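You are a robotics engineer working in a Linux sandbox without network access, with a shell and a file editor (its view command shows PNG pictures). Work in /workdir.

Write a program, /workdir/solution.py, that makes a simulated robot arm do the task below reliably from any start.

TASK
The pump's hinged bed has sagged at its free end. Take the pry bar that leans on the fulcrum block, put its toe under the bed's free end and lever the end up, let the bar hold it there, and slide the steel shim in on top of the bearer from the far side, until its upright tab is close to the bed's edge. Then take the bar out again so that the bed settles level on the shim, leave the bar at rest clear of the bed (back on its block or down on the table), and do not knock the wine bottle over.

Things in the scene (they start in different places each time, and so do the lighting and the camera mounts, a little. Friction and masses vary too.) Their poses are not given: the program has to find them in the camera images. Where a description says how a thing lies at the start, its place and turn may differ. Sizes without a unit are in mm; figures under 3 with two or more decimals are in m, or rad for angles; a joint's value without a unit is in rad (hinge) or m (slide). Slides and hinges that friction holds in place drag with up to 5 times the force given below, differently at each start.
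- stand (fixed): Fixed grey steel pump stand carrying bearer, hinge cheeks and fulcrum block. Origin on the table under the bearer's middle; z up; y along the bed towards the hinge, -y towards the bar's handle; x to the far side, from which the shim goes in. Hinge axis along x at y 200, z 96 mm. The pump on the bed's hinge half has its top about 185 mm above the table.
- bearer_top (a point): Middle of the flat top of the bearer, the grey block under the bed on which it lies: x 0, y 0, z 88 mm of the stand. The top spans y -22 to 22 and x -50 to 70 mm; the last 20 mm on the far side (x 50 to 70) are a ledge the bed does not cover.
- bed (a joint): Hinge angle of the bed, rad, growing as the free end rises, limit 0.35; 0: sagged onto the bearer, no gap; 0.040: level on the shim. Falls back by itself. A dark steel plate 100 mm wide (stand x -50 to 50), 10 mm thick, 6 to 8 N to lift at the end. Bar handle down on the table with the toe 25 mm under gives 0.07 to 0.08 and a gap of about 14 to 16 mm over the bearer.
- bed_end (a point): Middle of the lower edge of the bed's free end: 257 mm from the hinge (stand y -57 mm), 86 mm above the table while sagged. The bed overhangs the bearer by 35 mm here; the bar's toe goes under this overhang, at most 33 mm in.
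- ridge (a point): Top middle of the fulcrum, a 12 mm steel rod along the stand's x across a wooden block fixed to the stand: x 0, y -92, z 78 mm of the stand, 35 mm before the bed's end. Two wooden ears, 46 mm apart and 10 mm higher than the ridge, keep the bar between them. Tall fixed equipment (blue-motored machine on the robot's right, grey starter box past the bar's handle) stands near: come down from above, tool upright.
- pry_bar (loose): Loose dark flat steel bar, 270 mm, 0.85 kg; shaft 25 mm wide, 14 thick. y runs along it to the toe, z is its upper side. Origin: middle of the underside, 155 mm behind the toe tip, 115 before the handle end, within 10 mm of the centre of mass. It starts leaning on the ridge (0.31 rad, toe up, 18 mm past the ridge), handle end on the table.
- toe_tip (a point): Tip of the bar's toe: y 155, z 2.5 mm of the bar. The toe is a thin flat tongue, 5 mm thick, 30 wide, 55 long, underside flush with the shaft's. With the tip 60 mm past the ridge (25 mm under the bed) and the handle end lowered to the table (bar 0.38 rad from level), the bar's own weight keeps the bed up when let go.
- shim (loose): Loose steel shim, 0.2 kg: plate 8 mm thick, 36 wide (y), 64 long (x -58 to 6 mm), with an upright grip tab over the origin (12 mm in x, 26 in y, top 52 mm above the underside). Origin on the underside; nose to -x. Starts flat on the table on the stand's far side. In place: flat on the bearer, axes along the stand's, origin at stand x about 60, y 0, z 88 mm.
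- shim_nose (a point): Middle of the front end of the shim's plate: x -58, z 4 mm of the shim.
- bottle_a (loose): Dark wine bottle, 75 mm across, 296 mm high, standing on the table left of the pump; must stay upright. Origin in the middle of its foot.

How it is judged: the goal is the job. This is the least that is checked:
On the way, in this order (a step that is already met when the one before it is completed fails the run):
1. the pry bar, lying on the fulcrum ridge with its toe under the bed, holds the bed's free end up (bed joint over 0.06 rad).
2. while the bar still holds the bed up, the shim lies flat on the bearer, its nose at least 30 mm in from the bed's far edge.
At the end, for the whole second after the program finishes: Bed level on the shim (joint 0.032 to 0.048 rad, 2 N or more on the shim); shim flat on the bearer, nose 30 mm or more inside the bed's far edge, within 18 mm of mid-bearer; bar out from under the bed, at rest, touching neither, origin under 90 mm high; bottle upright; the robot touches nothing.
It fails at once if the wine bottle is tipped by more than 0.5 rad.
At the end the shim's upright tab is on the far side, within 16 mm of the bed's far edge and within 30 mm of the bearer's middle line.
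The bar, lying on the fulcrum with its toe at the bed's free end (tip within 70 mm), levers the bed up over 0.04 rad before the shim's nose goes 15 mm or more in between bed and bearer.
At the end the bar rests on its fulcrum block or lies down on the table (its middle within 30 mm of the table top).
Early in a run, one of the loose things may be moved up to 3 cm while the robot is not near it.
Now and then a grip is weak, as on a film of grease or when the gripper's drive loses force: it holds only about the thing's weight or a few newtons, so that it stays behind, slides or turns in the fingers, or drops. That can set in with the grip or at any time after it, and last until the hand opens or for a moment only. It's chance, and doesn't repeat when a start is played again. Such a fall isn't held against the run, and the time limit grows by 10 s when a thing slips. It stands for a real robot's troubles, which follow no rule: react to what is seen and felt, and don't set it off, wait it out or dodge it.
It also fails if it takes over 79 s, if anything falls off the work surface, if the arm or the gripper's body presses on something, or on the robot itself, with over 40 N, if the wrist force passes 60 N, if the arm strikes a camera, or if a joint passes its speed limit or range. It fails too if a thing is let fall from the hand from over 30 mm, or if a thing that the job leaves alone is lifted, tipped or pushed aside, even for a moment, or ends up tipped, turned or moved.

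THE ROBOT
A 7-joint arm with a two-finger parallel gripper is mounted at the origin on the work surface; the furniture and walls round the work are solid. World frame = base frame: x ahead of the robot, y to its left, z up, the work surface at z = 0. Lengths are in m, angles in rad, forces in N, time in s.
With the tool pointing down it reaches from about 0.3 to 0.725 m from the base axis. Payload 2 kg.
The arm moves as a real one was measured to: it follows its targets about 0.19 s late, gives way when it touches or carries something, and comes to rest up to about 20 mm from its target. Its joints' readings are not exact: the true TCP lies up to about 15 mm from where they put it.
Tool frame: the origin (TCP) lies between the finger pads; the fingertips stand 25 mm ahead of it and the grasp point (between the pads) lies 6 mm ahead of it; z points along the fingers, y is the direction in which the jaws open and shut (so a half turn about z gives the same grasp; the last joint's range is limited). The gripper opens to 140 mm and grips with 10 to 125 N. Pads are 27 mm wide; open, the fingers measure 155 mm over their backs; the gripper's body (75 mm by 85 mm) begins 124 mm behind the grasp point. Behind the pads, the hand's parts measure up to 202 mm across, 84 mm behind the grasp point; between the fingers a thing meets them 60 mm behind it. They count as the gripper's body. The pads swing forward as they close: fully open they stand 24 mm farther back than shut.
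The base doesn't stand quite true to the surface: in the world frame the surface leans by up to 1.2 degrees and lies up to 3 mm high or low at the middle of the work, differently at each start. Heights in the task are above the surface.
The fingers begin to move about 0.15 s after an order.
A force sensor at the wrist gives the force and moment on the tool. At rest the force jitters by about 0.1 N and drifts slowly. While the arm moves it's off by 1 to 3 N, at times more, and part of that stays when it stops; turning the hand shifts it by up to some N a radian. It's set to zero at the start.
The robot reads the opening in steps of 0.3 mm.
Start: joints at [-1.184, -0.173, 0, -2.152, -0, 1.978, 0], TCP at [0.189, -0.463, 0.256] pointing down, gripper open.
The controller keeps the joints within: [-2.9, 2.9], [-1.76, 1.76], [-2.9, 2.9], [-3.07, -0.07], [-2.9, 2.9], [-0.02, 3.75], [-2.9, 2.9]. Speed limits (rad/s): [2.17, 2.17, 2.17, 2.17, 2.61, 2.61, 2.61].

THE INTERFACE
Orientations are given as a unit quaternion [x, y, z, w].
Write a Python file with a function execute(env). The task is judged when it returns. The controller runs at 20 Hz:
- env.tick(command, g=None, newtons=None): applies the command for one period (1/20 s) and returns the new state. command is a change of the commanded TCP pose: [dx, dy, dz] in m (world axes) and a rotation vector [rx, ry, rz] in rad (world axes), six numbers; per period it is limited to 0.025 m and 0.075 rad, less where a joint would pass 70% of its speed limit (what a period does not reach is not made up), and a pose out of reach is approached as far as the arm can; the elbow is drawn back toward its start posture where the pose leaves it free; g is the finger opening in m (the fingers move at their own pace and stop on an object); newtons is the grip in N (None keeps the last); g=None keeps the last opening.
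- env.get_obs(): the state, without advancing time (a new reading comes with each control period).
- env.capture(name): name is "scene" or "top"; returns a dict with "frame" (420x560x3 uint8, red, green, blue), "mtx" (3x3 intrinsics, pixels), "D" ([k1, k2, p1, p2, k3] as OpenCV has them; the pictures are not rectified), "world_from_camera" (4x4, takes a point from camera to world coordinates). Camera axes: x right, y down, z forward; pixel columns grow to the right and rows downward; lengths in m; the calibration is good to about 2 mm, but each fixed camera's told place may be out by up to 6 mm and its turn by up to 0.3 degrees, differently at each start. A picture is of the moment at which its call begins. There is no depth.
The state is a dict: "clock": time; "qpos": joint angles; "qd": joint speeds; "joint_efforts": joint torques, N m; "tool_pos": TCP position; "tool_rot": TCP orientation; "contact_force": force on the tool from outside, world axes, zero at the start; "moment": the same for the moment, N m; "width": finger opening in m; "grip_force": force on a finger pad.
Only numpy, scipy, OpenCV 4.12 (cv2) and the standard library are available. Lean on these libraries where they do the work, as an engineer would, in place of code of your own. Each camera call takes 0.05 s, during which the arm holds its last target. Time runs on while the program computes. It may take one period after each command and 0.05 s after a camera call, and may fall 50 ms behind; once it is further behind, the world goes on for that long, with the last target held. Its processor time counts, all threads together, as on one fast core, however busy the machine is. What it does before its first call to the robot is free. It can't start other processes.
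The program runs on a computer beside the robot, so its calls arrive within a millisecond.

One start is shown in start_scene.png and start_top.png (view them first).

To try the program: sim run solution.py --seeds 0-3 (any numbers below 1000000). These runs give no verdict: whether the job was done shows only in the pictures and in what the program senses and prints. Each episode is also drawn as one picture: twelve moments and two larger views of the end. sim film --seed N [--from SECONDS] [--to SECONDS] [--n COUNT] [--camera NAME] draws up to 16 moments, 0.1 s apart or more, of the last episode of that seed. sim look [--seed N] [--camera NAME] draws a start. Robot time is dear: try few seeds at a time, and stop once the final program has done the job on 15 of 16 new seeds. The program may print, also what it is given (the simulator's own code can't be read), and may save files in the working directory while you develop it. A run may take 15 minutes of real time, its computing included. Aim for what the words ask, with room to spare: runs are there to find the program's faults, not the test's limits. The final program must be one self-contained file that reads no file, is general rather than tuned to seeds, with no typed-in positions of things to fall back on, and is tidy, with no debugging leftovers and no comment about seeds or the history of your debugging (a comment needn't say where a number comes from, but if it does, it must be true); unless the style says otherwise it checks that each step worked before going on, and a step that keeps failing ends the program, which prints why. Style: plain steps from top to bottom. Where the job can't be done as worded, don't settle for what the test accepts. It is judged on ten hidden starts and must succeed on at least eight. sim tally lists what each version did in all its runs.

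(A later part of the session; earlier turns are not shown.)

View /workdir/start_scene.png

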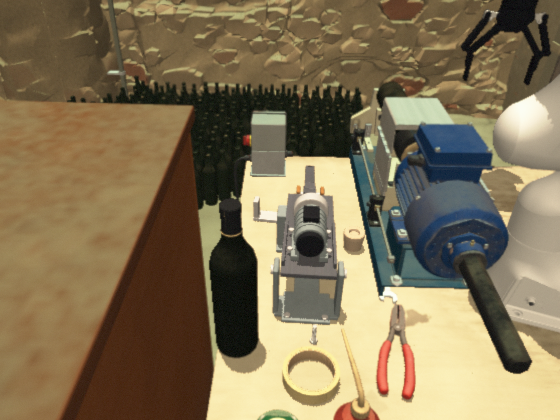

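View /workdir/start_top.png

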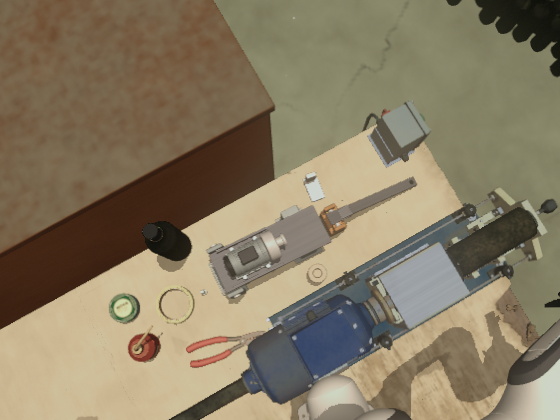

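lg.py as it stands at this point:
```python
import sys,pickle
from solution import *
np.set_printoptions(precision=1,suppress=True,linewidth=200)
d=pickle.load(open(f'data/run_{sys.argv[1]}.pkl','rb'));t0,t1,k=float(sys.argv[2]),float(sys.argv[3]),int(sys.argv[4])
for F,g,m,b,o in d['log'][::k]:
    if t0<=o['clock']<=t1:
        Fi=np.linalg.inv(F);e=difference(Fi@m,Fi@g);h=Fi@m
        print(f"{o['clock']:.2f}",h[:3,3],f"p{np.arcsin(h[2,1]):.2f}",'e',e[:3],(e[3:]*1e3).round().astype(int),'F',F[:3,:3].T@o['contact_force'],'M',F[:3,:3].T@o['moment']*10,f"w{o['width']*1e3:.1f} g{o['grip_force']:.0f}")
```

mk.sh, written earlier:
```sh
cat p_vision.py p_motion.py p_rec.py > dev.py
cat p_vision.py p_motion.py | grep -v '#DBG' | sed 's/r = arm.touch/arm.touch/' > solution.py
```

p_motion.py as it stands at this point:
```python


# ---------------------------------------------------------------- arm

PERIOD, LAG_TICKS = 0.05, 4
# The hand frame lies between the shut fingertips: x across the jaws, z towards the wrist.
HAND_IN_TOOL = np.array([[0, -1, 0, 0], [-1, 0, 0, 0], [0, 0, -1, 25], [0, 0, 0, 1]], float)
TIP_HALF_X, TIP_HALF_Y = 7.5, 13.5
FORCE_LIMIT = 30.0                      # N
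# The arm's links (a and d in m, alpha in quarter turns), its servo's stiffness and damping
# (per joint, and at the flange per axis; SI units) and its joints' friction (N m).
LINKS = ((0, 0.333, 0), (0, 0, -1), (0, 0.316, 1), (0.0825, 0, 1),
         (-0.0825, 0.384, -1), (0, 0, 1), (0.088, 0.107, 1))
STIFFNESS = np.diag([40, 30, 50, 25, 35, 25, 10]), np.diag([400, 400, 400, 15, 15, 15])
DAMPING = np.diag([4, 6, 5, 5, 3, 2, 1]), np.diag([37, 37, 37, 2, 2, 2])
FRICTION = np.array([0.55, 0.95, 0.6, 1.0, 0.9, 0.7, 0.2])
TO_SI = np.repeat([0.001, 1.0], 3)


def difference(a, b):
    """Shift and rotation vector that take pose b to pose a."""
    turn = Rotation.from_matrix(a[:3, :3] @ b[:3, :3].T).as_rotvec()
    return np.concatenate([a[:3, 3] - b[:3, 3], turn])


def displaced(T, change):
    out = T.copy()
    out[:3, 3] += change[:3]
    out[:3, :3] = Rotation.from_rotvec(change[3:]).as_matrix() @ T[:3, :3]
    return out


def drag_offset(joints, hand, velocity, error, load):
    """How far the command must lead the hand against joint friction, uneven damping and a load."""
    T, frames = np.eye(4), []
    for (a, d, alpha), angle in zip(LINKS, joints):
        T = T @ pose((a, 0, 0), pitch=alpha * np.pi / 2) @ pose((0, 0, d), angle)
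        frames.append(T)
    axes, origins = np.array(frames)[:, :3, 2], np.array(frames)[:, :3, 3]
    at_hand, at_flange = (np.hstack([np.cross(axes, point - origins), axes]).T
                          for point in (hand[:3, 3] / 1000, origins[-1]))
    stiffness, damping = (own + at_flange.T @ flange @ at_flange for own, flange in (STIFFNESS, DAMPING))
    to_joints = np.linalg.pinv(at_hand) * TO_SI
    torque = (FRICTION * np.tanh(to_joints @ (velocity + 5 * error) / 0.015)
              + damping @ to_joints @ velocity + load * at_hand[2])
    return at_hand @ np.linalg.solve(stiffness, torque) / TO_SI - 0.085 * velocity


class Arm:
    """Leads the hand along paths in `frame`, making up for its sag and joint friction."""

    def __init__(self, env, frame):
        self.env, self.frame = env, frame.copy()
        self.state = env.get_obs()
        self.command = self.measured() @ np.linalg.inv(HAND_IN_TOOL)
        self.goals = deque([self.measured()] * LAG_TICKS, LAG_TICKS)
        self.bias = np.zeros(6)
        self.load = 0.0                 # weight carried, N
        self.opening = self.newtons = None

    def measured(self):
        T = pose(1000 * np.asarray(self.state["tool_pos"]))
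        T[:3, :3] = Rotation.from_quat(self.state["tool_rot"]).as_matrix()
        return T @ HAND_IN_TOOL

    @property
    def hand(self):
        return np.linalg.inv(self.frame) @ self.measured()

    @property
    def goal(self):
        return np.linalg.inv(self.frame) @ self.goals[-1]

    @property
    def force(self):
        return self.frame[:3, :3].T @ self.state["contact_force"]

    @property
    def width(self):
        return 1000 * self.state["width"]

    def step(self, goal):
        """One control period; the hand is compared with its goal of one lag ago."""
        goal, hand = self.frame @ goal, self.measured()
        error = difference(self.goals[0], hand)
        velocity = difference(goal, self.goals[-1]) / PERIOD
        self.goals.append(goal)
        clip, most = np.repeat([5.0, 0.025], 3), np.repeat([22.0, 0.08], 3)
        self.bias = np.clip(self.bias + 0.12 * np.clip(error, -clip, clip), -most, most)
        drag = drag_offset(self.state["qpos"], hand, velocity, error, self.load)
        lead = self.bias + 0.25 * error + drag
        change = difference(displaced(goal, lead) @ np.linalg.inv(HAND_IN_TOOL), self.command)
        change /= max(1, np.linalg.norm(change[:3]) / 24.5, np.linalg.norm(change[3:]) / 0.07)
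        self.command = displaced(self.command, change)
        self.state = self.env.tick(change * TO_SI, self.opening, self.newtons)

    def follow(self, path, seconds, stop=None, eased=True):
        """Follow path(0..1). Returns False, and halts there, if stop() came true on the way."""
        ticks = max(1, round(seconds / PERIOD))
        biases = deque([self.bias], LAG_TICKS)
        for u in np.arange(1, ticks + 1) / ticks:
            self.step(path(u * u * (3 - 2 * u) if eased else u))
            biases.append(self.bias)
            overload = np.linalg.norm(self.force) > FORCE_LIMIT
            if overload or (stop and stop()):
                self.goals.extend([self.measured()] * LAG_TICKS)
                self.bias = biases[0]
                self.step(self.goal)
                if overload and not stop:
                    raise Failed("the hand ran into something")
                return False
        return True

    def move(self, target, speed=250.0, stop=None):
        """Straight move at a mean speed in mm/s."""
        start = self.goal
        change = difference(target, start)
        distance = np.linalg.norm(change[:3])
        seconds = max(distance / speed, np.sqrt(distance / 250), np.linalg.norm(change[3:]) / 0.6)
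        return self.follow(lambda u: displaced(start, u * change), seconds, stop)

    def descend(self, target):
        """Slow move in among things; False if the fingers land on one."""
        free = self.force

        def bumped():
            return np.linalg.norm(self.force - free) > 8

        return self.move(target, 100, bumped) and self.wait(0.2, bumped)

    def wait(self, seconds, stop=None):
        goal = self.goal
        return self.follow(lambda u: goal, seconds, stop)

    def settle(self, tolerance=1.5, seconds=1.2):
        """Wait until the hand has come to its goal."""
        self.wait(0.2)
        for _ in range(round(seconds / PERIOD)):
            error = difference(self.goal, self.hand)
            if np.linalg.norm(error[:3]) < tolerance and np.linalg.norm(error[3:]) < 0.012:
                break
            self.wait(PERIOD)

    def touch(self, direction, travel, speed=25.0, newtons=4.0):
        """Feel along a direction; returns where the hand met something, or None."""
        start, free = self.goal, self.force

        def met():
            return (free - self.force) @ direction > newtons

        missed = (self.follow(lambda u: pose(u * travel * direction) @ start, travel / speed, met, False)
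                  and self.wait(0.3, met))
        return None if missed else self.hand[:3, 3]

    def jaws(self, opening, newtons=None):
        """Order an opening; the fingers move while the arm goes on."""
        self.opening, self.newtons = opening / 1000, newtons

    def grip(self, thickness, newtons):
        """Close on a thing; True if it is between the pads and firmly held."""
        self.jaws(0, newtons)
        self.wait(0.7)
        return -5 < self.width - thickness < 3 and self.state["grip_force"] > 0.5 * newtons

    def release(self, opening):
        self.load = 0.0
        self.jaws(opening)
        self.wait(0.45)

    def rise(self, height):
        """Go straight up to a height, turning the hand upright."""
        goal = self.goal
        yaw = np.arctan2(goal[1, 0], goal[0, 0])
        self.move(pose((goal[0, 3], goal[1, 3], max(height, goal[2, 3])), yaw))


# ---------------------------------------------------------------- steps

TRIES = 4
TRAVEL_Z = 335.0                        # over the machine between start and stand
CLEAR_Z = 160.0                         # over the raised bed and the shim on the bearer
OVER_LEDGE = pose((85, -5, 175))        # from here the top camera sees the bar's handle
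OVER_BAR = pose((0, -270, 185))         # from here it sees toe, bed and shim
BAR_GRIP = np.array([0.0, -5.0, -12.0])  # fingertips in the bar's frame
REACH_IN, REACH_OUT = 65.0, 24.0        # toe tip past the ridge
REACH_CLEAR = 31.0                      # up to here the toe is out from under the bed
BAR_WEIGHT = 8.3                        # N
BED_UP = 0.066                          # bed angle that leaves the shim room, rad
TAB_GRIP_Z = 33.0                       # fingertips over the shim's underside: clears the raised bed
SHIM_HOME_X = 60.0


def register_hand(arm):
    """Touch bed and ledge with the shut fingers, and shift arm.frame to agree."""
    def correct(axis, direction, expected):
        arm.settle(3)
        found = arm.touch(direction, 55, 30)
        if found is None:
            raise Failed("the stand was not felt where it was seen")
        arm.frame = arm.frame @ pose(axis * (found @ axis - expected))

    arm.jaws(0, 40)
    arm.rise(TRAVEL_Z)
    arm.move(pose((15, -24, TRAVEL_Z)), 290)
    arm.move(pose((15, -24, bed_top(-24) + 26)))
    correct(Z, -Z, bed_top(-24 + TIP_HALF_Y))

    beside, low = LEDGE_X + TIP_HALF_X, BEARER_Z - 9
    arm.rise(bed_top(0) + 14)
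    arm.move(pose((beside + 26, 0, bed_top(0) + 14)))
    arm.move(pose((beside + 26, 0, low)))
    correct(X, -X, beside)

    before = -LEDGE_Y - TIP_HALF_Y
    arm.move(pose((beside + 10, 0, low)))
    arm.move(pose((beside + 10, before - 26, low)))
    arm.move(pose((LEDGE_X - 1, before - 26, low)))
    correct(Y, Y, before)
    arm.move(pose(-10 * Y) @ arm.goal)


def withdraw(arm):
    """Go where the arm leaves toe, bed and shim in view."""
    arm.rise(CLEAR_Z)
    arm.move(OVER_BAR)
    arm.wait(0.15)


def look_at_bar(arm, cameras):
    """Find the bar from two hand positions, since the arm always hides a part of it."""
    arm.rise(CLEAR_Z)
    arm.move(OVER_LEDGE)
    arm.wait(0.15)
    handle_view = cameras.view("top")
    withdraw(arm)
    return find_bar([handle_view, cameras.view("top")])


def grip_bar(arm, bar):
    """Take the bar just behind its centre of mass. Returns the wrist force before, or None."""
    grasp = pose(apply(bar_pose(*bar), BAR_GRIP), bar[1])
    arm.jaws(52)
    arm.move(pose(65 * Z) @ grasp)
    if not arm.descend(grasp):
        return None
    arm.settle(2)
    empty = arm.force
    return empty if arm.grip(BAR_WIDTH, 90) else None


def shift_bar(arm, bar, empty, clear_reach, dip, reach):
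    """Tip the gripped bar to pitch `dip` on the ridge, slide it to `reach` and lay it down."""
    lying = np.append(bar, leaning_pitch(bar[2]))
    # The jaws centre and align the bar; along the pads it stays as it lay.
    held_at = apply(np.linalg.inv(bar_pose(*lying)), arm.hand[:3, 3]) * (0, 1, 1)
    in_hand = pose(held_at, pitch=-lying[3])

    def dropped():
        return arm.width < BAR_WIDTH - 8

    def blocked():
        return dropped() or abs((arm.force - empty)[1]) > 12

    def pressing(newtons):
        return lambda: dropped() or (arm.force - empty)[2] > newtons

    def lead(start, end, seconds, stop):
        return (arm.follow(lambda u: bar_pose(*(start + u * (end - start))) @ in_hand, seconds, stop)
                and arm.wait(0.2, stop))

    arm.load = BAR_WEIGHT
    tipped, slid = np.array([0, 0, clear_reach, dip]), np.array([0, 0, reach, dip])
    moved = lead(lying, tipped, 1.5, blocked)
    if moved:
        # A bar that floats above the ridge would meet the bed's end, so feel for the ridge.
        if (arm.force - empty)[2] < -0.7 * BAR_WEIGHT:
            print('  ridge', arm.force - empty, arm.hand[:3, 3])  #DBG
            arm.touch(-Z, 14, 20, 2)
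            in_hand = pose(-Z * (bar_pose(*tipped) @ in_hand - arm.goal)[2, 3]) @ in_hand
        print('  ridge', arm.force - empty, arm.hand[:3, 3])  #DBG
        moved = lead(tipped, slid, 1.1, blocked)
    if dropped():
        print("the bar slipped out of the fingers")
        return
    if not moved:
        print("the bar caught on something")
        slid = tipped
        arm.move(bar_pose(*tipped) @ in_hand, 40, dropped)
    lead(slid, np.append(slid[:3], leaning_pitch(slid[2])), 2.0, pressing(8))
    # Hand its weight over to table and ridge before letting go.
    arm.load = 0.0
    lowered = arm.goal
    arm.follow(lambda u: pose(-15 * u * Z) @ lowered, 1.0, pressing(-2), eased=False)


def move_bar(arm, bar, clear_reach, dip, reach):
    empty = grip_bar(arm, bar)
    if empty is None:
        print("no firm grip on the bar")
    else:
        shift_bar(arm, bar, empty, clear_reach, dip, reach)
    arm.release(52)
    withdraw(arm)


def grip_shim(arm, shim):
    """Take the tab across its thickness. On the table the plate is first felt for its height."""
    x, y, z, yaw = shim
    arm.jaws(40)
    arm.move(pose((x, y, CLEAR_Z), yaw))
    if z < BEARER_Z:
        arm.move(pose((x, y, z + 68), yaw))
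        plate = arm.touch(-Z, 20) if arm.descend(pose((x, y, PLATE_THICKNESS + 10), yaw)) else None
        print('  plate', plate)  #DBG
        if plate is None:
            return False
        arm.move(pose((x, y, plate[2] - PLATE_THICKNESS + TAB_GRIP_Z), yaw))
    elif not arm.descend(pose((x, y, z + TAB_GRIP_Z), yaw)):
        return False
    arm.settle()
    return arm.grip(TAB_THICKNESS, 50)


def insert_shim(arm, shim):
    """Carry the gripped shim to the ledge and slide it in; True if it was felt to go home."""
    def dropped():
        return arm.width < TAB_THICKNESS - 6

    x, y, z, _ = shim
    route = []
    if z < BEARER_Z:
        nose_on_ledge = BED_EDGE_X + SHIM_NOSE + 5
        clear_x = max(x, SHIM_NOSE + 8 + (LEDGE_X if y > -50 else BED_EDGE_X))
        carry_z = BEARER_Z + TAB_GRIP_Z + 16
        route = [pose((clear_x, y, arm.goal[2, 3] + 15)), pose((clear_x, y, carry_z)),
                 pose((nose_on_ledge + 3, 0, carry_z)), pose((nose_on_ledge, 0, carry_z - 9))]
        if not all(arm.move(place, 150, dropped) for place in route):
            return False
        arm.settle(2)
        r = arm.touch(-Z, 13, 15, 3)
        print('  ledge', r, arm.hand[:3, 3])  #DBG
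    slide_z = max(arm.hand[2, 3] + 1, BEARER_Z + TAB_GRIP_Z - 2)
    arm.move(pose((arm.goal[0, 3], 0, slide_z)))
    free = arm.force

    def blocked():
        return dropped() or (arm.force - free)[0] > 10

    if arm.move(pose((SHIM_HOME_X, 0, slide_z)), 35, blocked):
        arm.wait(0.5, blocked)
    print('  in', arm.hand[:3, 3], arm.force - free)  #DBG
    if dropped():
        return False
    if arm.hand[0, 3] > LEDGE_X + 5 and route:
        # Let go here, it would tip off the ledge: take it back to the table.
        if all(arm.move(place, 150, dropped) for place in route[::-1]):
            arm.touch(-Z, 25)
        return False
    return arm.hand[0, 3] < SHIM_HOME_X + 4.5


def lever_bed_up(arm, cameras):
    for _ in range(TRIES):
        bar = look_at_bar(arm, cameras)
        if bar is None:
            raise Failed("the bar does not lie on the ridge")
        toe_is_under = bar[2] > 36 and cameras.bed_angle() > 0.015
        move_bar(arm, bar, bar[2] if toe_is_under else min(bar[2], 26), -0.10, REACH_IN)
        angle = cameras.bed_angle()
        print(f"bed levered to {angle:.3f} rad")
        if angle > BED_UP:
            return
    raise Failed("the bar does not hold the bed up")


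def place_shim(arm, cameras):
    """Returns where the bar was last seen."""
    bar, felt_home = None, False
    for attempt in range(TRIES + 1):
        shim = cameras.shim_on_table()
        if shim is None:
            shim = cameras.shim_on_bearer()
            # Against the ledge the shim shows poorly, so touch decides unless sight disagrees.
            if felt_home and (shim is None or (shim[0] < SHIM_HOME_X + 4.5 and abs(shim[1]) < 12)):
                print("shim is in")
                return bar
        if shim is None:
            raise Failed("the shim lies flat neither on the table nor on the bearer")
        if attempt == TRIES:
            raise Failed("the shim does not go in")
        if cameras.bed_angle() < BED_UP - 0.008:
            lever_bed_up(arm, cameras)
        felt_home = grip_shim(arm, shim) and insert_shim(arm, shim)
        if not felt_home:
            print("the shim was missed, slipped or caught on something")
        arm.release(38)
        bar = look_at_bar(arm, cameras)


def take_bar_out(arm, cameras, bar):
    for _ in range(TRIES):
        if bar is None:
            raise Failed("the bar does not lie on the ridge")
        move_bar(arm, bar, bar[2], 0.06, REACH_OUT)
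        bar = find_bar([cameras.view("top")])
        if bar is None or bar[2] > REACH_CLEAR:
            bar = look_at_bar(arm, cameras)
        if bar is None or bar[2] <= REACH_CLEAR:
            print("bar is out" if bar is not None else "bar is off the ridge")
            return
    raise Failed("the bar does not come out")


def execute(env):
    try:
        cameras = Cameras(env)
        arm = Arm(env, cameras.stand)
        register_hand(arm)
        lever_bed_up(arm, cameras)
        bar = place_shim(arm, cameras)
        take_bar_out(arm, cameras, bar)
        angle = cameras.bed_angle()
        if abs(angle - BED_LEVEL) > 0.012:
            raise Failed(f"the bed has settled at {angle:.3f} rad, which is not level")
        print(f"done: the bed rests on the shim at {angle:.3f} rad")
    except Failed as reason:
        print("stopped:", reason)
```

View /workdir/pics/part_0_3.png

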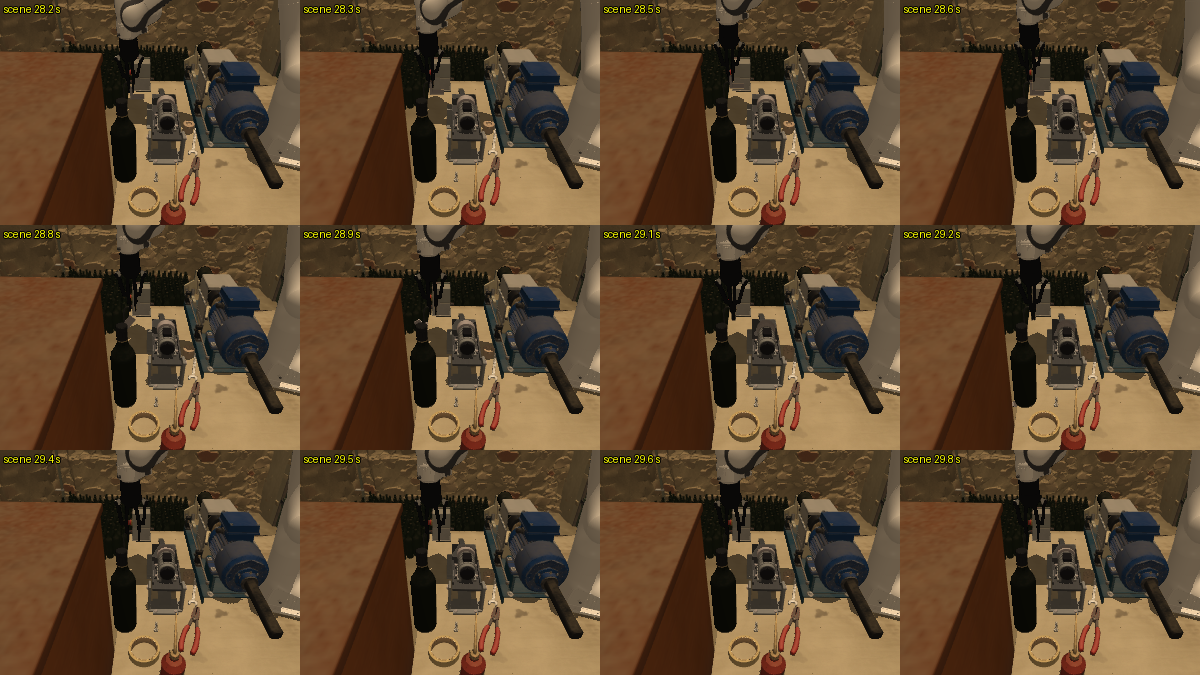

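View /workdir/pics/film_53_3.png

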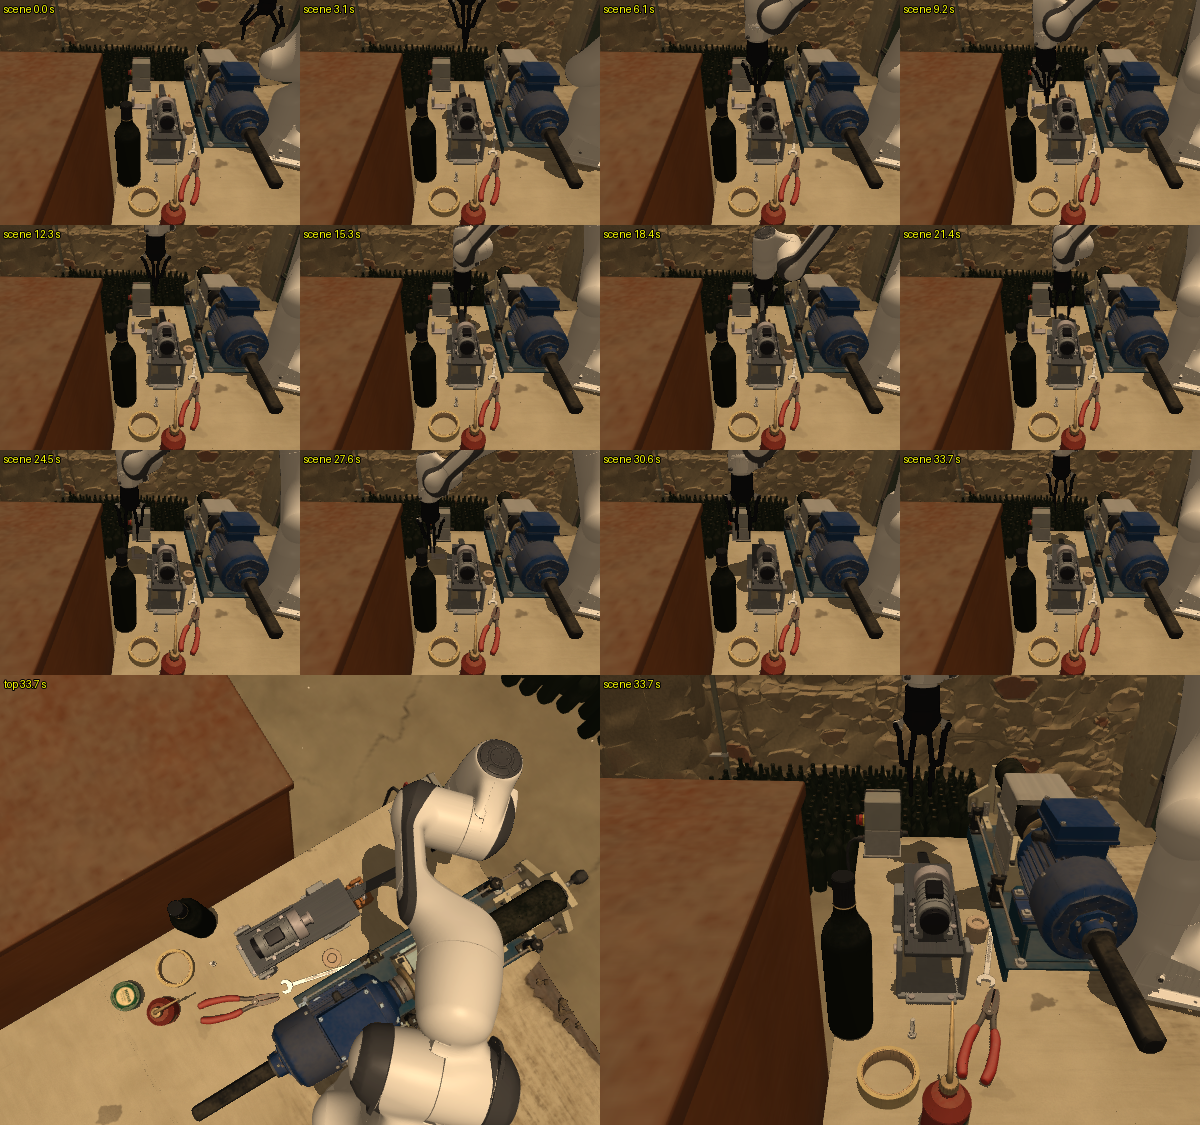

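```bash
cd /workdir; python3 - <<'E'
import pickle,glob,numpy as np
for f in sorted(glob.glob('data/run_*.pkl')):
    L=[l[4] for l in pickle.load(open(f,'rb'))['log']]
    g=np.array([o['grip_force'] for o in L]);w=np.array([o['width']*1e3 for o in L]);on=(w>5)&(w<26)
    e=np.flatnonzero(np.diff(on.astype(int)));out=[]
    for a,b in zip(e[::2],e[1::2]):
        if b-a>12: out.append((round(float(g[a+4:b-2].min())),round(float(w[a+4:b-2].max()),1)))
    print(f,out)
E
python3 - <<'E'
s=open('/workdir/p_motion.py').read()
a=s.index('def insert_shim');b=s.index('def lever_bed_up')
s=s[:a]+'''def insert_shim(arm, shim):
    """Carry the gripped shim to the ledge and slide it in; True if it was felt to go home."""
    def dropped():
        return arm.width < TAB_THICKNESS - 6

    def against(axis, newtons):
        free = arm.force
        return lambda: dropped() or (arm.force - free) @ axis > newtons

    x, y, z, _ = shim
    slide_z = BEARER_Z + TAB_GRIP_Z + 0.5
    route = []
    if z < BEARER_Z:
        # It is lifted close beside the stand, well away from the table's edge.
        nose_on_ledge = BED_EDGE_X + SHIM_NOSE + 6
        clear_x = nose_on_ledge if y < -50 else LEDGE_X + SHIM_NOSE + 7
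        route = [pose((clear_x, y, arm.goal[2, 3] + 12)), pose((clear_x, y, slide_z + 15)),
                 pose((nose_on_ledge, 0, slide_z + 15))]
        if not all(arm.move(place, 150, dropped) for place in route):
            return False
        # A shim that has slid down in the fingers meets the ledge early.
        arm.move(pose((nose_on_ledge, 0, slide_z)), 30, against(Z, 4))
        arm.settle(2.5)
        print('  ledge', arm.goal[:3, 3], arm.hand[:3, 3], arm.force)  #DBG
        slide_z = arm.goal[2, 3]
    blocked = against(X, 10)
    if arm.move(pose((SHIM_HOME_X, 0, slide_z)), 40, blocked):
        arm.wait(0.45, blocked)
    print('  in', arm.hand[:3, 3], arm.force)  #DBG
    if dropped():
        return False
    if route and arm.hand[0, 3] > LEDGE_X + 5:
        # Let go here, it would tip off the ledge: take it back to the table.
        if all(arm.move(place, 150, dropped) for place in route[::-1]):
            arm.touch(-Z, 25)
        return False
    home = arm.hand[0, 3] < SHIM_HOME_X + 4.5
    arm.move(pose(-2 * Z) @ arm.goal)
    return home


'''+s[b:]
s=s.replace("REACH_IN, REACH_OUT = 65.0, 24.0","REACH_IN, REACH_OUT = 66.5, 25.0")
open('/workdir/p_motion.py','w').write(s)
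E
sh mk.sh; echo '{"9b642e":"w<15 and z>50","1c5223":"w<15 and z>120"}' > faults.json; sim run dev.py --seeds 7-8; rm faults.json; sim run dev.py --seeds 20,23,25 | grep -v drawn
```

```text
data/run_0ae9ab.pkl [(32, 23.7), (25, 10.7), (49, 23.0)]
data/run_1c5223.pkl [(89, 21.4), (52, 9.4), (88, 21.4)]
data/run_25d383.pkl [(89, 21.4), (0, 16.5), (88, 21.7)]
data/run_6e2353.pkl [(49, 23.3), (52, 9.4), (49, 23.3)]
data/run_7c81f0.pkl [(49, 23.3), (52, 9.4), (49, 23.3)]
data/run_804ae9.pkl [(89, 21.4), (0, 16.5)]
data/run_869ab4.pkl [(49, 23.0), (52, 9.4), (49, 23.0)]
data/run_97ddf8.pkl [(89, 21.1), (52, 9.4), (88, 21.4)]
data/run_988c07.pkl [(49, 23.0), (52, 9.4), (49, 23.3)]
data/run_9b642e.pkl [(49, 23.0), (52, 9.4), (50, 23.0)]
data/run_b7903b.pkl [(49, 23.0), (52, 9.4), (50, 23.0)]
data/run_b947b5.pkl [(49, 23.0), (52, 9.4), (50, 23.0)]
data/run_c959fc.pkl [(89, 21.1), (52, 9.4), (88, 21.4)]
data/run_ce26c7.pkl [(81, 21.7), (61, 9.1), (78, 22.0)]
data/run_d64fa8.pkl [(89, 21.4), (89, 21.4), (52, 9.4), (88, 21.4)]
data/run_d92a9d.pkl [(49, 23.0), (52, 9.4), (49, 23.0)]
data/run_ff53bc.pkl [(89, 21.7), (0, 16.5)]
seed 7: ran (56.2 s, 2.3 s of it while the program computed)
  peaks (forces smoothed over 0.04 s; joint_speed as a share of its limit): {'wrist_N': 9.02, 'joint_speed': 0.37}
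  printed:
      bar 2.67 [-3.717  0.021 22.544]
      ridge [-0.938  1.035 -4.61 ] [   0.661 -229.01    82.603]
    bed levered to 0.083 rad
      on table 1.01 [ 139.533 -100.703   -0.137]
      plate [ 140.915 -102.037    8.294]
      FAULT 28.825 [ 112.853 -100.177   56.051]
    the shim was missed, slipped or caught on something
      bar 1.81 [ 1.351  0.001 66.308]
      on table 0.79 [102.239 -87.545   0.238]
      plate [103.5   -87.981   7.755]
      ledge [114.    0.  121.5] [112.116  -0.786 120.326] [ 0.074  0.06  -2.453]
      in [ 59.27    0.451 121.938] [-0.252  0.024 -2.269]
      bar 1.77 [ 1.466 -0.001 65.964]
      on table 0.41 [139.043  23.256  -1.374]
      on bearer 0.44 [59.431 -1.74  -0.014]
    shim is in
      ridge [ 0.9   -0.362 -5.772] [   2.294 -184.707   62.708]
      bar 1.07 [ 1.412  0.004 21.303]
    bar is out
    done: the bed rests on the shim at 0.046 rad
    key 9b642e
seed 8: ran (56.2 s, 1.95 s of it while the program computed)
  peaks (forces smoothed over 0.04 s; joint_speed as a share of its limit): {'wrist_N': 8.5, 'joint_speed': 0.38}
  printed:
      bar 2.1 [ 2.409 -0.002 21.08 ]
      ridge [-0.04   3.158 -4.462] [   2.083 -228.349   81.524]
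    bed levered to 0.082 rad
      on table 1.09 [115.503 -99.209  -0.149]
      plate [ 116.684 -100.057    6.624]
      FAULT 29.175 [ 117.196 -100.601  121.19 ]
    the shim was missed, slipped or caught on something
      bar 1.66 [ 0.144  0.004 66.222]
      on table 1.07 [118.29  -90.058  -0.079]
      plate [119.67  -90.33    6.704]
      ledge [114.    0.  121.5] [112.732  -0.419 119.843] [ 0.116  0.119 -2.099]
      in [ 59.336  -0.108 122.072] [ 0.413 -0.017 -2.139]
      bar 1.62 [ 0.34   0.002 66.188]
      on table 0.41 [154.117 -62.192  -1.463]
      on bearer 0.52 [60.406 -0.093 -0.017]
    shim is in
      ridge [-0.286  0.986 -4.755] [   2.113 -184.641   63.277]
      bar 0.79 [ 0.73  -0.002 20.275]
    bar is out
    done: the bed rests on the shim at 0.040 rad
    key 1c5223
seed 7 drawn, picture: /workdir/pics/film_55_7.png
seed 8 drawn, picture: /workdir/pics/film_55_8.png
2 run
seed 20: ran (54.59 s, 1.59 s of it while the program computed)
  peaks (forces smoothed over 0.04 s; joint_speed as a share of its limit): {'wrist_N': 9.13, 'joint_speed': 0.37}
  printed:
      bar 1.59 [-3.662  0.023 18.228]
      ridge [-1.092 -1.007 -5.192] [   1.139 -233.77    83.218]
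    bed levered to 0.089 rad
      on table 0.92 [ 135.419 -104.564   -0.131]
      plate [ 136.88  -105.743   10.01 ]
    the shim was missed, slipped or caught on something
      bar 1.24 [ 2.076 -0.001 65.233]
      on table 0.93 [ 135.637 -103.991   -0.121]
      plate [ 137.485 -104.29    10.071]
      ledge [114.    0.  121.5] [112.27   -0.513 119.808] [ 0.325  0.433 -2.472]
      in [ 59.217  -0.021 121.979] [-0.372  0.567 -1.738]
      bar 1.2 [ 2.573 -0.006 65.549]
      on table 0.46 [134.493  48.32   -1.505]
      on bearer 0.38 [58.625 -1.833 -0.048]
    shim is in
      ridge [ 1.601 -0.023 -5.379] [   2.86  -185.147   62.836]
      bar 0.64 [ 2.495 -0.015 24.801]
    bar is out
    done: the bed rests on the shim at 0.040 rad
    key a28953
seed 23: ran (46.73 s, 1.28 s of it while the program computed)
  peaks (forces smoothed over 0.04 s; joint_speed as a share of its limit): {'wrist_N': 8.81, 'joint_speed': 0.37}
  printed:
      bar 2.45 [ 2.753 -0.009 17.952]
      ridge [-0.394  2.445 -5.174] [   1.88  -231.869   82.224]
    bed levered to 0.090 rad
      on table 1.08 [ 136.681 -100.744   -0.08 ]
      plate [ 138.006 -101.947    9.257]
      ledge [114.    0.  121.5] [112.192  -0.878 120.084] [-0.351  0.102 -2.057]
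      in [ 59.144  -0.162 121.979] [ 0.046 -0.068 -1.838]
      bar 1.86 [ 0.557 -0.004 67.753]
      on table 0.4 [139.544  13.606  -1.344]
      on bearer 0.48 [60.073 -0.032 -0.03 ]
    shim is in
      ridge [ 0.59   0.533 -5.349] [   2.688 -182.116   62.608]
      bar 1.0 [ 0.559 -0.003 24.356]
    bar is out
    done: the bed rests on the shim at 0.039 rad
    key 6d8ca3
seed 25: ran (47.44 s, 2.44 s of it while the program computed)
  peaks (forces smoothed over 0.04 s; joint_speed as a share of its limit): {'wrist_N': 9.75, 'joint_speed': 0.39}
  printed:
      bar 1.86 [ 4.291 -0.021 22.022]
      ridge [ 1.427  1.898 -4.646] [   2.172 -227.551   82.011]
    bed levered to 0.079 rad
      on table 0.98 [ 114.353 -116.191   -0.242]
      plate [ 115.298 -117.178    6.052]
      ledge [114.   -0.  121.5] [112.47   -0.129 119.78 ] [-0.261 -0.008 -1.853]
      in [ 59.128  -0.044 121.953] [-0.022  0.244 -1.311]
      bar 1.42 [ 1.079 -0.    66.999]
      on table 0.34 [125.774  28.887  -1.395]
      on bearer 0.45 [60.287 -1.246  0.003]
    shim is in
      ridge [ 0.417 -1.104 -5.089] [   2.163 -183.936   62.628]
      bar 0.76 [ 1.95  -0.006 21.227]
    bar is out
    done: the bed rests on the shim at 0.039 rad
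    key de2fee
3 run
```

```bash
cd /workdir; python3 lg.py a28953 26 30 2; python3 lg.py de2fee 26.5 33.5 3
```

```text
26.05 [ 137.  -105.8   10.7] p-0.00 e [ 0.4 -0.1 -1. ] [-1  0  0] F [ 0.  -0.3 -1.1] M [ 0.2 -0.6  0. ] w39.9 g0
26.15 [ 137.  -105.4   14.3] p-0.00 e [ 0.9 -0.2 -8.1] [ 0  0 -3] F [ 0.2  0.  -0.9] M [ 0.2 -0.9 -0.1] w39.9 g0
26.25 [ 137.4 -105.5   22.9] p0.00 e [  1.8  -0.8 -10.2] [ 1  0 -5] F [-0.4  0.7  0.7] M [-0.  -0.5 -0. ] w39.9 g0
26.35 [ 137.1 -105.8   32.4] p-0.00 e [ 1.7 -1.2 -2.6] [-2 -1 -5] F [ 0.4 -0.2  0.6] M [-0.1 -0.9 -0.1] w39.9 g0
26.45 [ 136.7 -105.6   38.8] p-0.00 e [ 1.2 -1.1  3.8] [-3 -2 -4] F [0.3 0.1 0.9] M [ 0.1 -1.  -0. ] w39.9 g0
26.55 [ 136.6 -105.3   40.9] p-0.00 e [ 1.2 -0.7  5.9] [-4 -3 -4] F [0.5 0.3 0.3] M [ 0.1 -1.1 -0.1] w39.9 g0
26.65 [ 135.9 -105.    39.2] p-0.00 e [ 0.5 -0.4  4.2] [-3 -2 -4] F [0.1 0.4 0.2] M [ 0.2 -0.6  0.1] w39.9 g0
26.75 [ 135.2 -104.7   36.8] p-0.00 e [-0.3 -0.1  1.7] [-2 -1 -4] F [ 0.6 -0.2  0.1] M [ 0.  -1.1 -0. ] w39.9 g0
26.85 [ 134.4 -104.5   34.8] p-0.00 e [-1.   0.1 -0.2] [-1  2 -4] F [ 0.3  0.1 -0.1] M [ 0.1 -0.7  0.1] w39.9 g0
26.95 [ 134.  -104.6   34.1] p-0.00 e [-1.5 -0.  -0.9] [ 0  3 -3] F [0.4 0.  0.2] M [-0.1 -1.1  0. ] w30.1 g0
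27.05 [ 134.1 -104.8   34.3] p-0.00 e [-1.3 -0.3 -0.7] [-1  3 -3] F [ 0.4  0.6 -1. ] M [ 0.8 -2.3 -0.3] w9.4 g52
27.15 [ 134.9 -104.8   34.9] p-0.00 e [-0.5 -0.2 -0.1] [-1  1 -2] F [ 0.3  0.1 -2.1] M [-0.4 -1.4  0. ] w9.4 g52
27.25 [ 135.  -104.3   34.7] p-0.00 e [-0.4  0.3 -0.3] [ 0  1 -2] F [ 0.1  0.4 -1.2] M [ 0.3 -0.9  0. ] w9.4 g52
27.35 [ 135.  -104.3   34.6] p-0.00 e [-0.4  0.3 -0.4] [ 0  2 -2] F [-0.1  0.7 -0.6] M [ 1.  -1.  -0.1] w9.4 g52
27.45 [ 135.  -104.2   34.6] p-0.00 e [-0.4  0.3 -0.4] [-1  2 -1] F [-0.6  0.9 -0.4] M [ 0.7 -0.2 -0.1] w10.7 g25
27.55 [ 135.  -104.3   34.6] p-0.00 e [-0.5  0.3 -0.4] [-1  2 -1] F [ 0.1  0.4 -1.4] M [-0.1 -0.8 -0. ] w11.0 g17
27.65 [ 134.9 -104.3   34.6] p0.00 e [-0.5  0.3 -0.4] [ 0  1 -1] F [0.  0.2 0.2] M [ 0.  -1.1 -0.1] w21.1 g0
27.75 [ 134.8 -104.6   34.6] p0.00 e [-0.6 -0.1 -0.4] [ 1  1 -1] F [0.2 0.1 0.1] M [-0.  -1.1 -0.2] w37.9 g0
27.85 [ 134.6 -105.1   34.6] p-0.00 e [-0.8 -0.5 -0.4] [ 0  2 -2] F [ 0.5  0.9 -0.3] M [ 0.  -0.8 -0.1] w37.9 g0
27.95 [ 134.7 -104.9   34.5] p-0.00 e [-0.8 -0.3 -0.5] [-1  2 -1] F [ 0.4  0.7 -0.2] M [ 0.3 -0.8 -0.1] w37.9 g0
28.05 [ 134.9 -104.4   34.6] p-0.00 e [-0.5  0.1 -0.4] [-1  2  0] F [ 0.4  0.6 -0.5] M [ 0.2 -0.7 -0. ] w37.9 g0
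28.15 [ 136.1 -104.    36.5] p0.00 e [ 0.7  0.6 -5.4] [ 2  0 -1] F [ 0.4 -0.2 -0.8] M [ 0.1 -0.8 -0. ] w37.9 g0
28.25 [ 137.4 -104.1   45. ] p0.00 e [  2.    0.4 -14.8] [ 4  0 -1] F [ 1.1 -0.5 -2. ] M [-0.  -0.9 -0.1] w37.9 g0
28.35 [ 138.4 -105.3   63. ] p0.00 e [  3.   -0.7 -21.2] [ 3  0 -1] F [ 1.1 -0.3 -1.2] M [-0.1 -0.9  0. ] w37.9 g0
28.45 [ 139.2 -106.5   89.9] p0.00 e [  3.8  -1.9 -20.9] [ 0  0 -2] F [1.3 0.8 0.2] M [-0.1 -0.9  0. ] w37.9 g0
28.55 [ 139.2 -107.1  121.1] p-0.00 e [  3.8  -2.5 -14.1] [-3 -3 -2] F [-0.4  0.3  1.5] M [-0.2 -1.  -0.1] w37.9 g0
28.65 [ 138.3 -106.4  149.5] p-0.00 e [ 2.8 -1.8 -3.5] [-4 -7 -2] F [0.9 0.3 2.9] M [ 0.  -1.1 -0. ] w37.9 g0
28.75 [ 136.4 -105.3  168. ] p-0.00 e [ 1.  -0.7  8. ] [ -6 -10  -1] F [ 0.8 -0.4  3. ] M [-0.6 -1.6 -0.2] w37.9 g0
28.85 [ 134.4 -102.3  172.6] p-0.01 e [ 2.2 -4.1 11.7] [ -8 -13  -3] F [ 0.5 -1.   0.5] M [-1.4 -1.3 -0.1] w37.9 g0
28.95 [126.8 -92.3 168.4] p-0.00 e [  2.8 -10.2   5. ] [-4 -3 -8] F [ 0.  -0.2 -0.3] M [-1.5 -1.1 -0. ] w37.9 g0
29.05 [117.6 -75.7 163.9] p-0.00 e [  4.5 -15.2  -2.8] [  0   8 -14] F [ 0.2 -0.4 -0.9] M [-1.1 -1.1 -0.1] w37.9 g0
29.15 [108.7 -53.2 164. ] p0.00 e [  7.1 -15.4  -6.1] [  2  13 -15] F [-0.   1.3 -0.4] M [ 0.1 -1.2 -0.1] w37.9 g0
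29.25 [100.6 -27.9 168.9] p0.01 e [ 8.8 -9.5 -4.1] [  5   9 -10] F [-0.1  1.1 -0. ] M [ 1.7 -0.9  0. ] w37.9 g0
29.35 [ 92.6  -7.8 175.8] p0.00 e [ 6.8 -1.1  1.1] [4 4 1] F [-0.4  3.2  1.2] M [ 2.9 -0.2  0.1] w37.9 g0
29.50 [ 86.2   1.2 181. ] p-0.00 e [1.2 6.2 6. ] [-1 -2 12] F [-0.5  0.5  0.6] M [ 0.5 -0.1 -0. ] w37.9 g0
29.60 [ 80.9  -0.7 181. ] p-0.00 e [-4.1  4.3  6. ] [-3 -5  6] F [-0.8  0.3 -0.1] M [0.3 0.2 0. ] w37.9 g0
29.70 [ 79.9  -3.8 178.1] p-0.00 e [-4.5  2.8  3. ] [-2 -3  0] F [-0.   1.  -0.5] M [ 1.2 -0.7 -0.1] w37.9 g0
29.80 [ 79.3  -9.3 175.7] p-0.00 e [-1.3  9.1  0.2] [ 0  0 -3] F [ 0.3  2.8 -0.1] M [ 2.  -1.4 -0.1] w37.9 g0
29.90 [ 77.3 -22.1 174.6] p0.00 e [ 3.5 17.7 -1.7] [ 1  1 -3] F [ 0.6  2.2 -0.3] M [ 2.3 -1.7 -0.1] w37.9 g0
30.00 [ 71.7 -44.9 175.3] p0.00 e [ 7.  23.5 -2.1] [ 1  1 -3] F [0.7 1.  0.3] M [ 1.8 -1.4 -0.1] w37.9 g0
26.55 [ 115.7 -116.4   12.6] p-0.00 e [ 1.4 -0.2  3.4] [-1 -3  0] F [-0.4  0.5  0.7] M [-0. -1. -0.] w39.9 g0
26.70 [ 115.7 -117.3    9.6] p-0.00 e [ 1.3 -1.1  4.1] [-2 -4 -1] F [-0.4  0.4  0.4] M [-0.1 -1.  -0. ] w39.9 g0
26.85 [ 115.3 -117.2    6.1] p-0.00 e [ 0.2 -0.   0.1] [ 0 -1  0] F [-0.7  0.3  4.7] M [ 1.2  2.6 -0.1] w39.9 g2
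27.00 [ 115.3 -117.2    6.5] p-0.00 e [ 0.3 -0.1 -1.3] [-1 -1  0] F [ 0.   0.2 -0.4] M [ 0.2 -0.6 -0.1] w39.9 g0
27.15 [ 115.1 -117.4   13.7] p-0.00 e [  0.6  -1.  -10.8] [-1  2 -1] F [ 0.2 -0.8  0.5] M [-0.  -1.4 -0. ] w39.9 g0
27.30 [ 115.3 -118.    28. ] p-0.00 e [ 1.  -1.8 -3.1] [-3  0 -2] F [-0.2  0.2  1.1] M [-0.  -0.9 -0. ] w39.9 g0
27.45 [ 115.3 -117.2   36.3] p-0.00 e [ 1.  -1.   5.2] [-3 -2 -3] F [-0.3  0.5  0.7] M [ 0.3 -0.8 -0.1] w39.9 g0
27.60 [ 115.  -116.4   35.2] p-0.00 e [ 0.7 -0.2  4.2] [-2 -3 -3] F [-0.6  0.7  0.2] M [ 0.2 -0.8 -0.1] w39.9 g0
27.75 [ 114.  -115.8   31.6] p-0.00 e [-0.4  0.4  0.5] [-1  0 -3] F [-0.7  0.4  0.3] M [ 0.1 -0.9  0. ] w39.9 g0
27.90 [ 113.1 -115.8   30. ] p-0.00 e [-1.2  0.4 -1.1] [ 0  3 -3] F [-0.1  0.2  0.6] M [-0.2 -1.2  0. ] w30.1 g0
28.05 [ 113.8 -116.2   30.6] p-0.00 e [-0.6  0.  -0.4] [-1  1 -3] F [-0.2  0.6 -1.4] M [ 0.2 -0.7 -0.1] w9.4 g52
28.20 [ 114.1 -116.2   30.7] p-0.00 e [-0.3  0.  -0.3] [-1  1 -2] F [-0.8  0.8 -1.6] M [ 0.1 -0.7 -0.1] w9.4 g52
28.35 [ 113.9 -116.4   30.7] p-0.00 e [-0.4 -0.2 -0.4] [-1  1 -1] F [-0.2  0.9 -1.5] M [-0.4 -1.5 -0.1] w9.4 g52
28.50 [ 114.  -116.3   30.7] p-0.00 e [-0.4 -0.1 -0.4] [-1  1 -1] F [-0.4  0.5 -1.5] M [-0.4 -1.1 -0.2] w9.4 g52
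28.65 [ 113.6 -116.1   30.6] p-0.00 e [-0.7  0.1 -2.4] [  0   2 -13] F [-0.4  0.7 -1.3] M [ 0.1 -1.1 -0.2] w9.4 g52
28.80 [ 113.3 -115.9   31.9] p-0.00 e [-0.8  0.3 -7.4] [  0   4 -44] F [-0.7  0.  -1.9] M [-0.3 -1.1  0.2] w9.4 g52
28.95 [ 113.9 -116.4   37.4] p-0.00 e [-0.1 -0.2 -5.7] [ -1   2 -36] F [-0.7  0.3 -2.6] M [-0.2 -1.1  0.1] w9.4 g52
29.10 [ 114.5 -116.6   47.4] p-0.00 e [  0.5  -0.4 -10.3] [-1  2 -8] F [ 0.5  0.2 -3.5] M [-0.3 -1.  -0.1] w9.4 g52
29.25 [ 115.8 -116.7   71.2] p0.00 e [  1.8  -0.5 -18.6] [2 2 2] F [ 0.3 -0.  -3.2] M [-0.2 -1.2  0.1] w9.4 g52
29.40 [ 116.7 -117.7  108.1] p-0.00 e [  2.7  -1.5 -13.8] [-1 -1  3] F [ 0.7  0.4 -0.4] M [-0.3 -1.2  0. ] w9.4 g52
29.55 [ 115.7 -117.8  140.3] p-0.01 e [ 1.7 -1.7  3.8] [-6 -6  2] F [-0.6 -0.9  1.2] M [-0.8 -0.3 -0. ] w9.4 g52
29.70 [ 113.3 -113.   148. ] p-0.01 e [-0.7 -8.9 11.5] [ -8 -11   7] F [-0.3 -1.8 -1.2] M [-2.5 -0.2  0.1] w9.4 g52
29.85 [109.6 -91.8 139.5] p0.00 e [ -4.4 -16.5   3. ] [ 0  2 10] F [-0.4 -1.8 -1.7] M [-2.  -0.6 -0. ] w9.4 g52
30.00 [112.2 -55.  132.8] p0.01 e [ -1.8 -14.1  -3.7] [ 6  9 10] F [-0.3  0.6 -2.9] M [ 0.1 -1.7  0. ] w9.4 g52
30.15 [116.1 -15.9 133.7] p0.01 e [ 2.1 -3.8 -2.8] [ 6  6 10] F [ 0.5  1.9 -2.1] M [ 2.5 -1.7 -0.1] w9.4 g52
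30.30 [116.6   7.2 137.8] p0.00 e [2.6 7.2 1.3] [3 1 9] F [-0.2  2.  -1.2] M [ 3.  -1.3 -0.1] w9.4 g52
30.45 [115.    6.4 138.1] p0.00 e [1.  6.4 4.8] [ 1 -3  4] F [-0.5  0.1 -0.6] M [-0.3 -1.1 -0. ] w9.4 g52
30.60 [112.7  -0.  131.7] p-0.00 e [-1.3 -0.   4.9] [ 0 -3 -7] F [-0.7  0.3 -1.3] M [-1.1 -0.7 -0.1] w9.4 g52
30.75 [112.3  -1.3 123.9] p0.00 e [-1.7 -1.3  1.9] [  1   0 -10] F [ 0.1  0.3 -1.6] M [-0.3 -2.2 -0.1] w9.4 g52
30.90 [112.5  -0.1 119.8] p0.00 e [-1.5 -0.1 -1.7] [ 3  4 -8] F [-0.8  0.2 -1.8] M [-0.1 -0.4  0. ] w9.4 g52
31.05 [113.3   0.9 119.8] p0.00 e [-0.5  0.9 -1.7] [ 2  3 -6] F [-0.2  0.4 -1.5] M [-0.  -1.7 -0.1] w9.4 g52
31.20 [113.5   0.6 120.5] p0.00 e [ 2.7  0.6 -1. ] [ 1 -2 -5] F [-0.3  0.3 -1.3] M [-0.1 -1.8  0. ] w9.4 g52
31.35 [108.9  -0.5 121.2] p-0.00 e [ 3.9 -0.5 -0.3] [-1 -1 -3] F [-0.5  0.3 -1. ] M [-0.2 -1.4 -0. ] w9.4 g52
31.50 [101.2  -1.4 121.6] p-0.00 e [ 3.9 -1.4  0.1] [-2  0 -2] F [-0.   0.  -1.1] M [-0.1 -1.2  0.1] w9.4 g52
31.65 [ 92.2  -0.9 121.8] p-0.00 e [ 3.7 -0.9  0.3] [-1  1 -1] F [-0.2  0.2 -1.6] M [ 0.  -1.2 -0.1] w9.4 g52
31.80 [ 82.8  -0.4 122. ] p-0.00 e [ 3.2 -0.4  0.5] [-1  1 -1] F [-0.4  0.5 -1.7] M [-0.  -1.2 -0.1] w9.4 g52
31.95 [ 73.7  -0.7 122. ] p-0.00 e [ 2.2 -0.7  0.5] [-2  1  0] F [-0.6  0.4 -1.4] M [-0.2 -1.  -0.1] w9.4 g52
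32.10 [ 66.   -0.6 122. ] p-0.00 e [ 1.2 -0.6  0.5] [-2  1 -1] F [-0.8  0.2 -1.7] M [-0.1 -0.8 -0.1] w9.4 g52
32.25 [ 60.5  -0.2 122. ] p-0.00 e [-0.3 -0.2  0.5] [-2  1 -1] F [-0.9  0.3 -1.6] M [ 0.   0.3 -0.1] w9.4 g52
32.40 [ 59.2   0.2 121.9] p-0.00 e [-0.8  0.2  0.4] [-2  2  0] F [-0.3  0.  -1.6] M [ 0.1 -0.4 -0. ] w9.4 g52
32.55 [ 59.2   0.3 121.9] p-0.00 e [-0.8  0.3  0.4] [-2  2  0] F [ 0.1  0.2 -1.3] M [ 0.  -1.1 -0. ] w9.4 g52
32.70 [ 59.1  -0.  122. ] p-0.00 e [-0.9 -0.   0.5] [-1  2  0] F [-0.  -0.2 -1.2] M [-0.1 -1.  -0. ] w9.4 g52
32.85 [ 59.6  -0.5 121.8] p-0.00 e [-0.4 -0.5  1.3] [-2  0 -1] F [-0.  -0.2 -1.2] M [-0.2 -1.4  0. ] w9.4 g52
33.00 [ 60.   -0.1 120.9] p-0.00 e [-0.  -0.1  1.4] [-2 -1  0] F [-0.2  0.   1. ] M [ 0.1 -0.7  0. ] w31.8 g0
33.15 [ 60.1  -0.  121. ] p-0.00 e [ 0.1 -0.   1.5] [-2 -1  1] F [-0.   0.1  0.7] M [ 0.1 -0.9 -0.1] w37.9 g0
33.30 [ 60.   -0.3 121. ] p-0.00 e [ 0.  -0.3  1.5] [-2 -1  0] F [-0.4  0.2  0.3] M [ 0.1 -0.6 -0. ] w37.9 g0
33.45 [ 60.5  -0.3 122.8] p-0.00 e [ 0.5 -0.3 -3.1] [ 0 -1 -1] F [-0.5 -0.1 -1.2] M [ 0.2 -0.8  0. ] w37.9 g0
```

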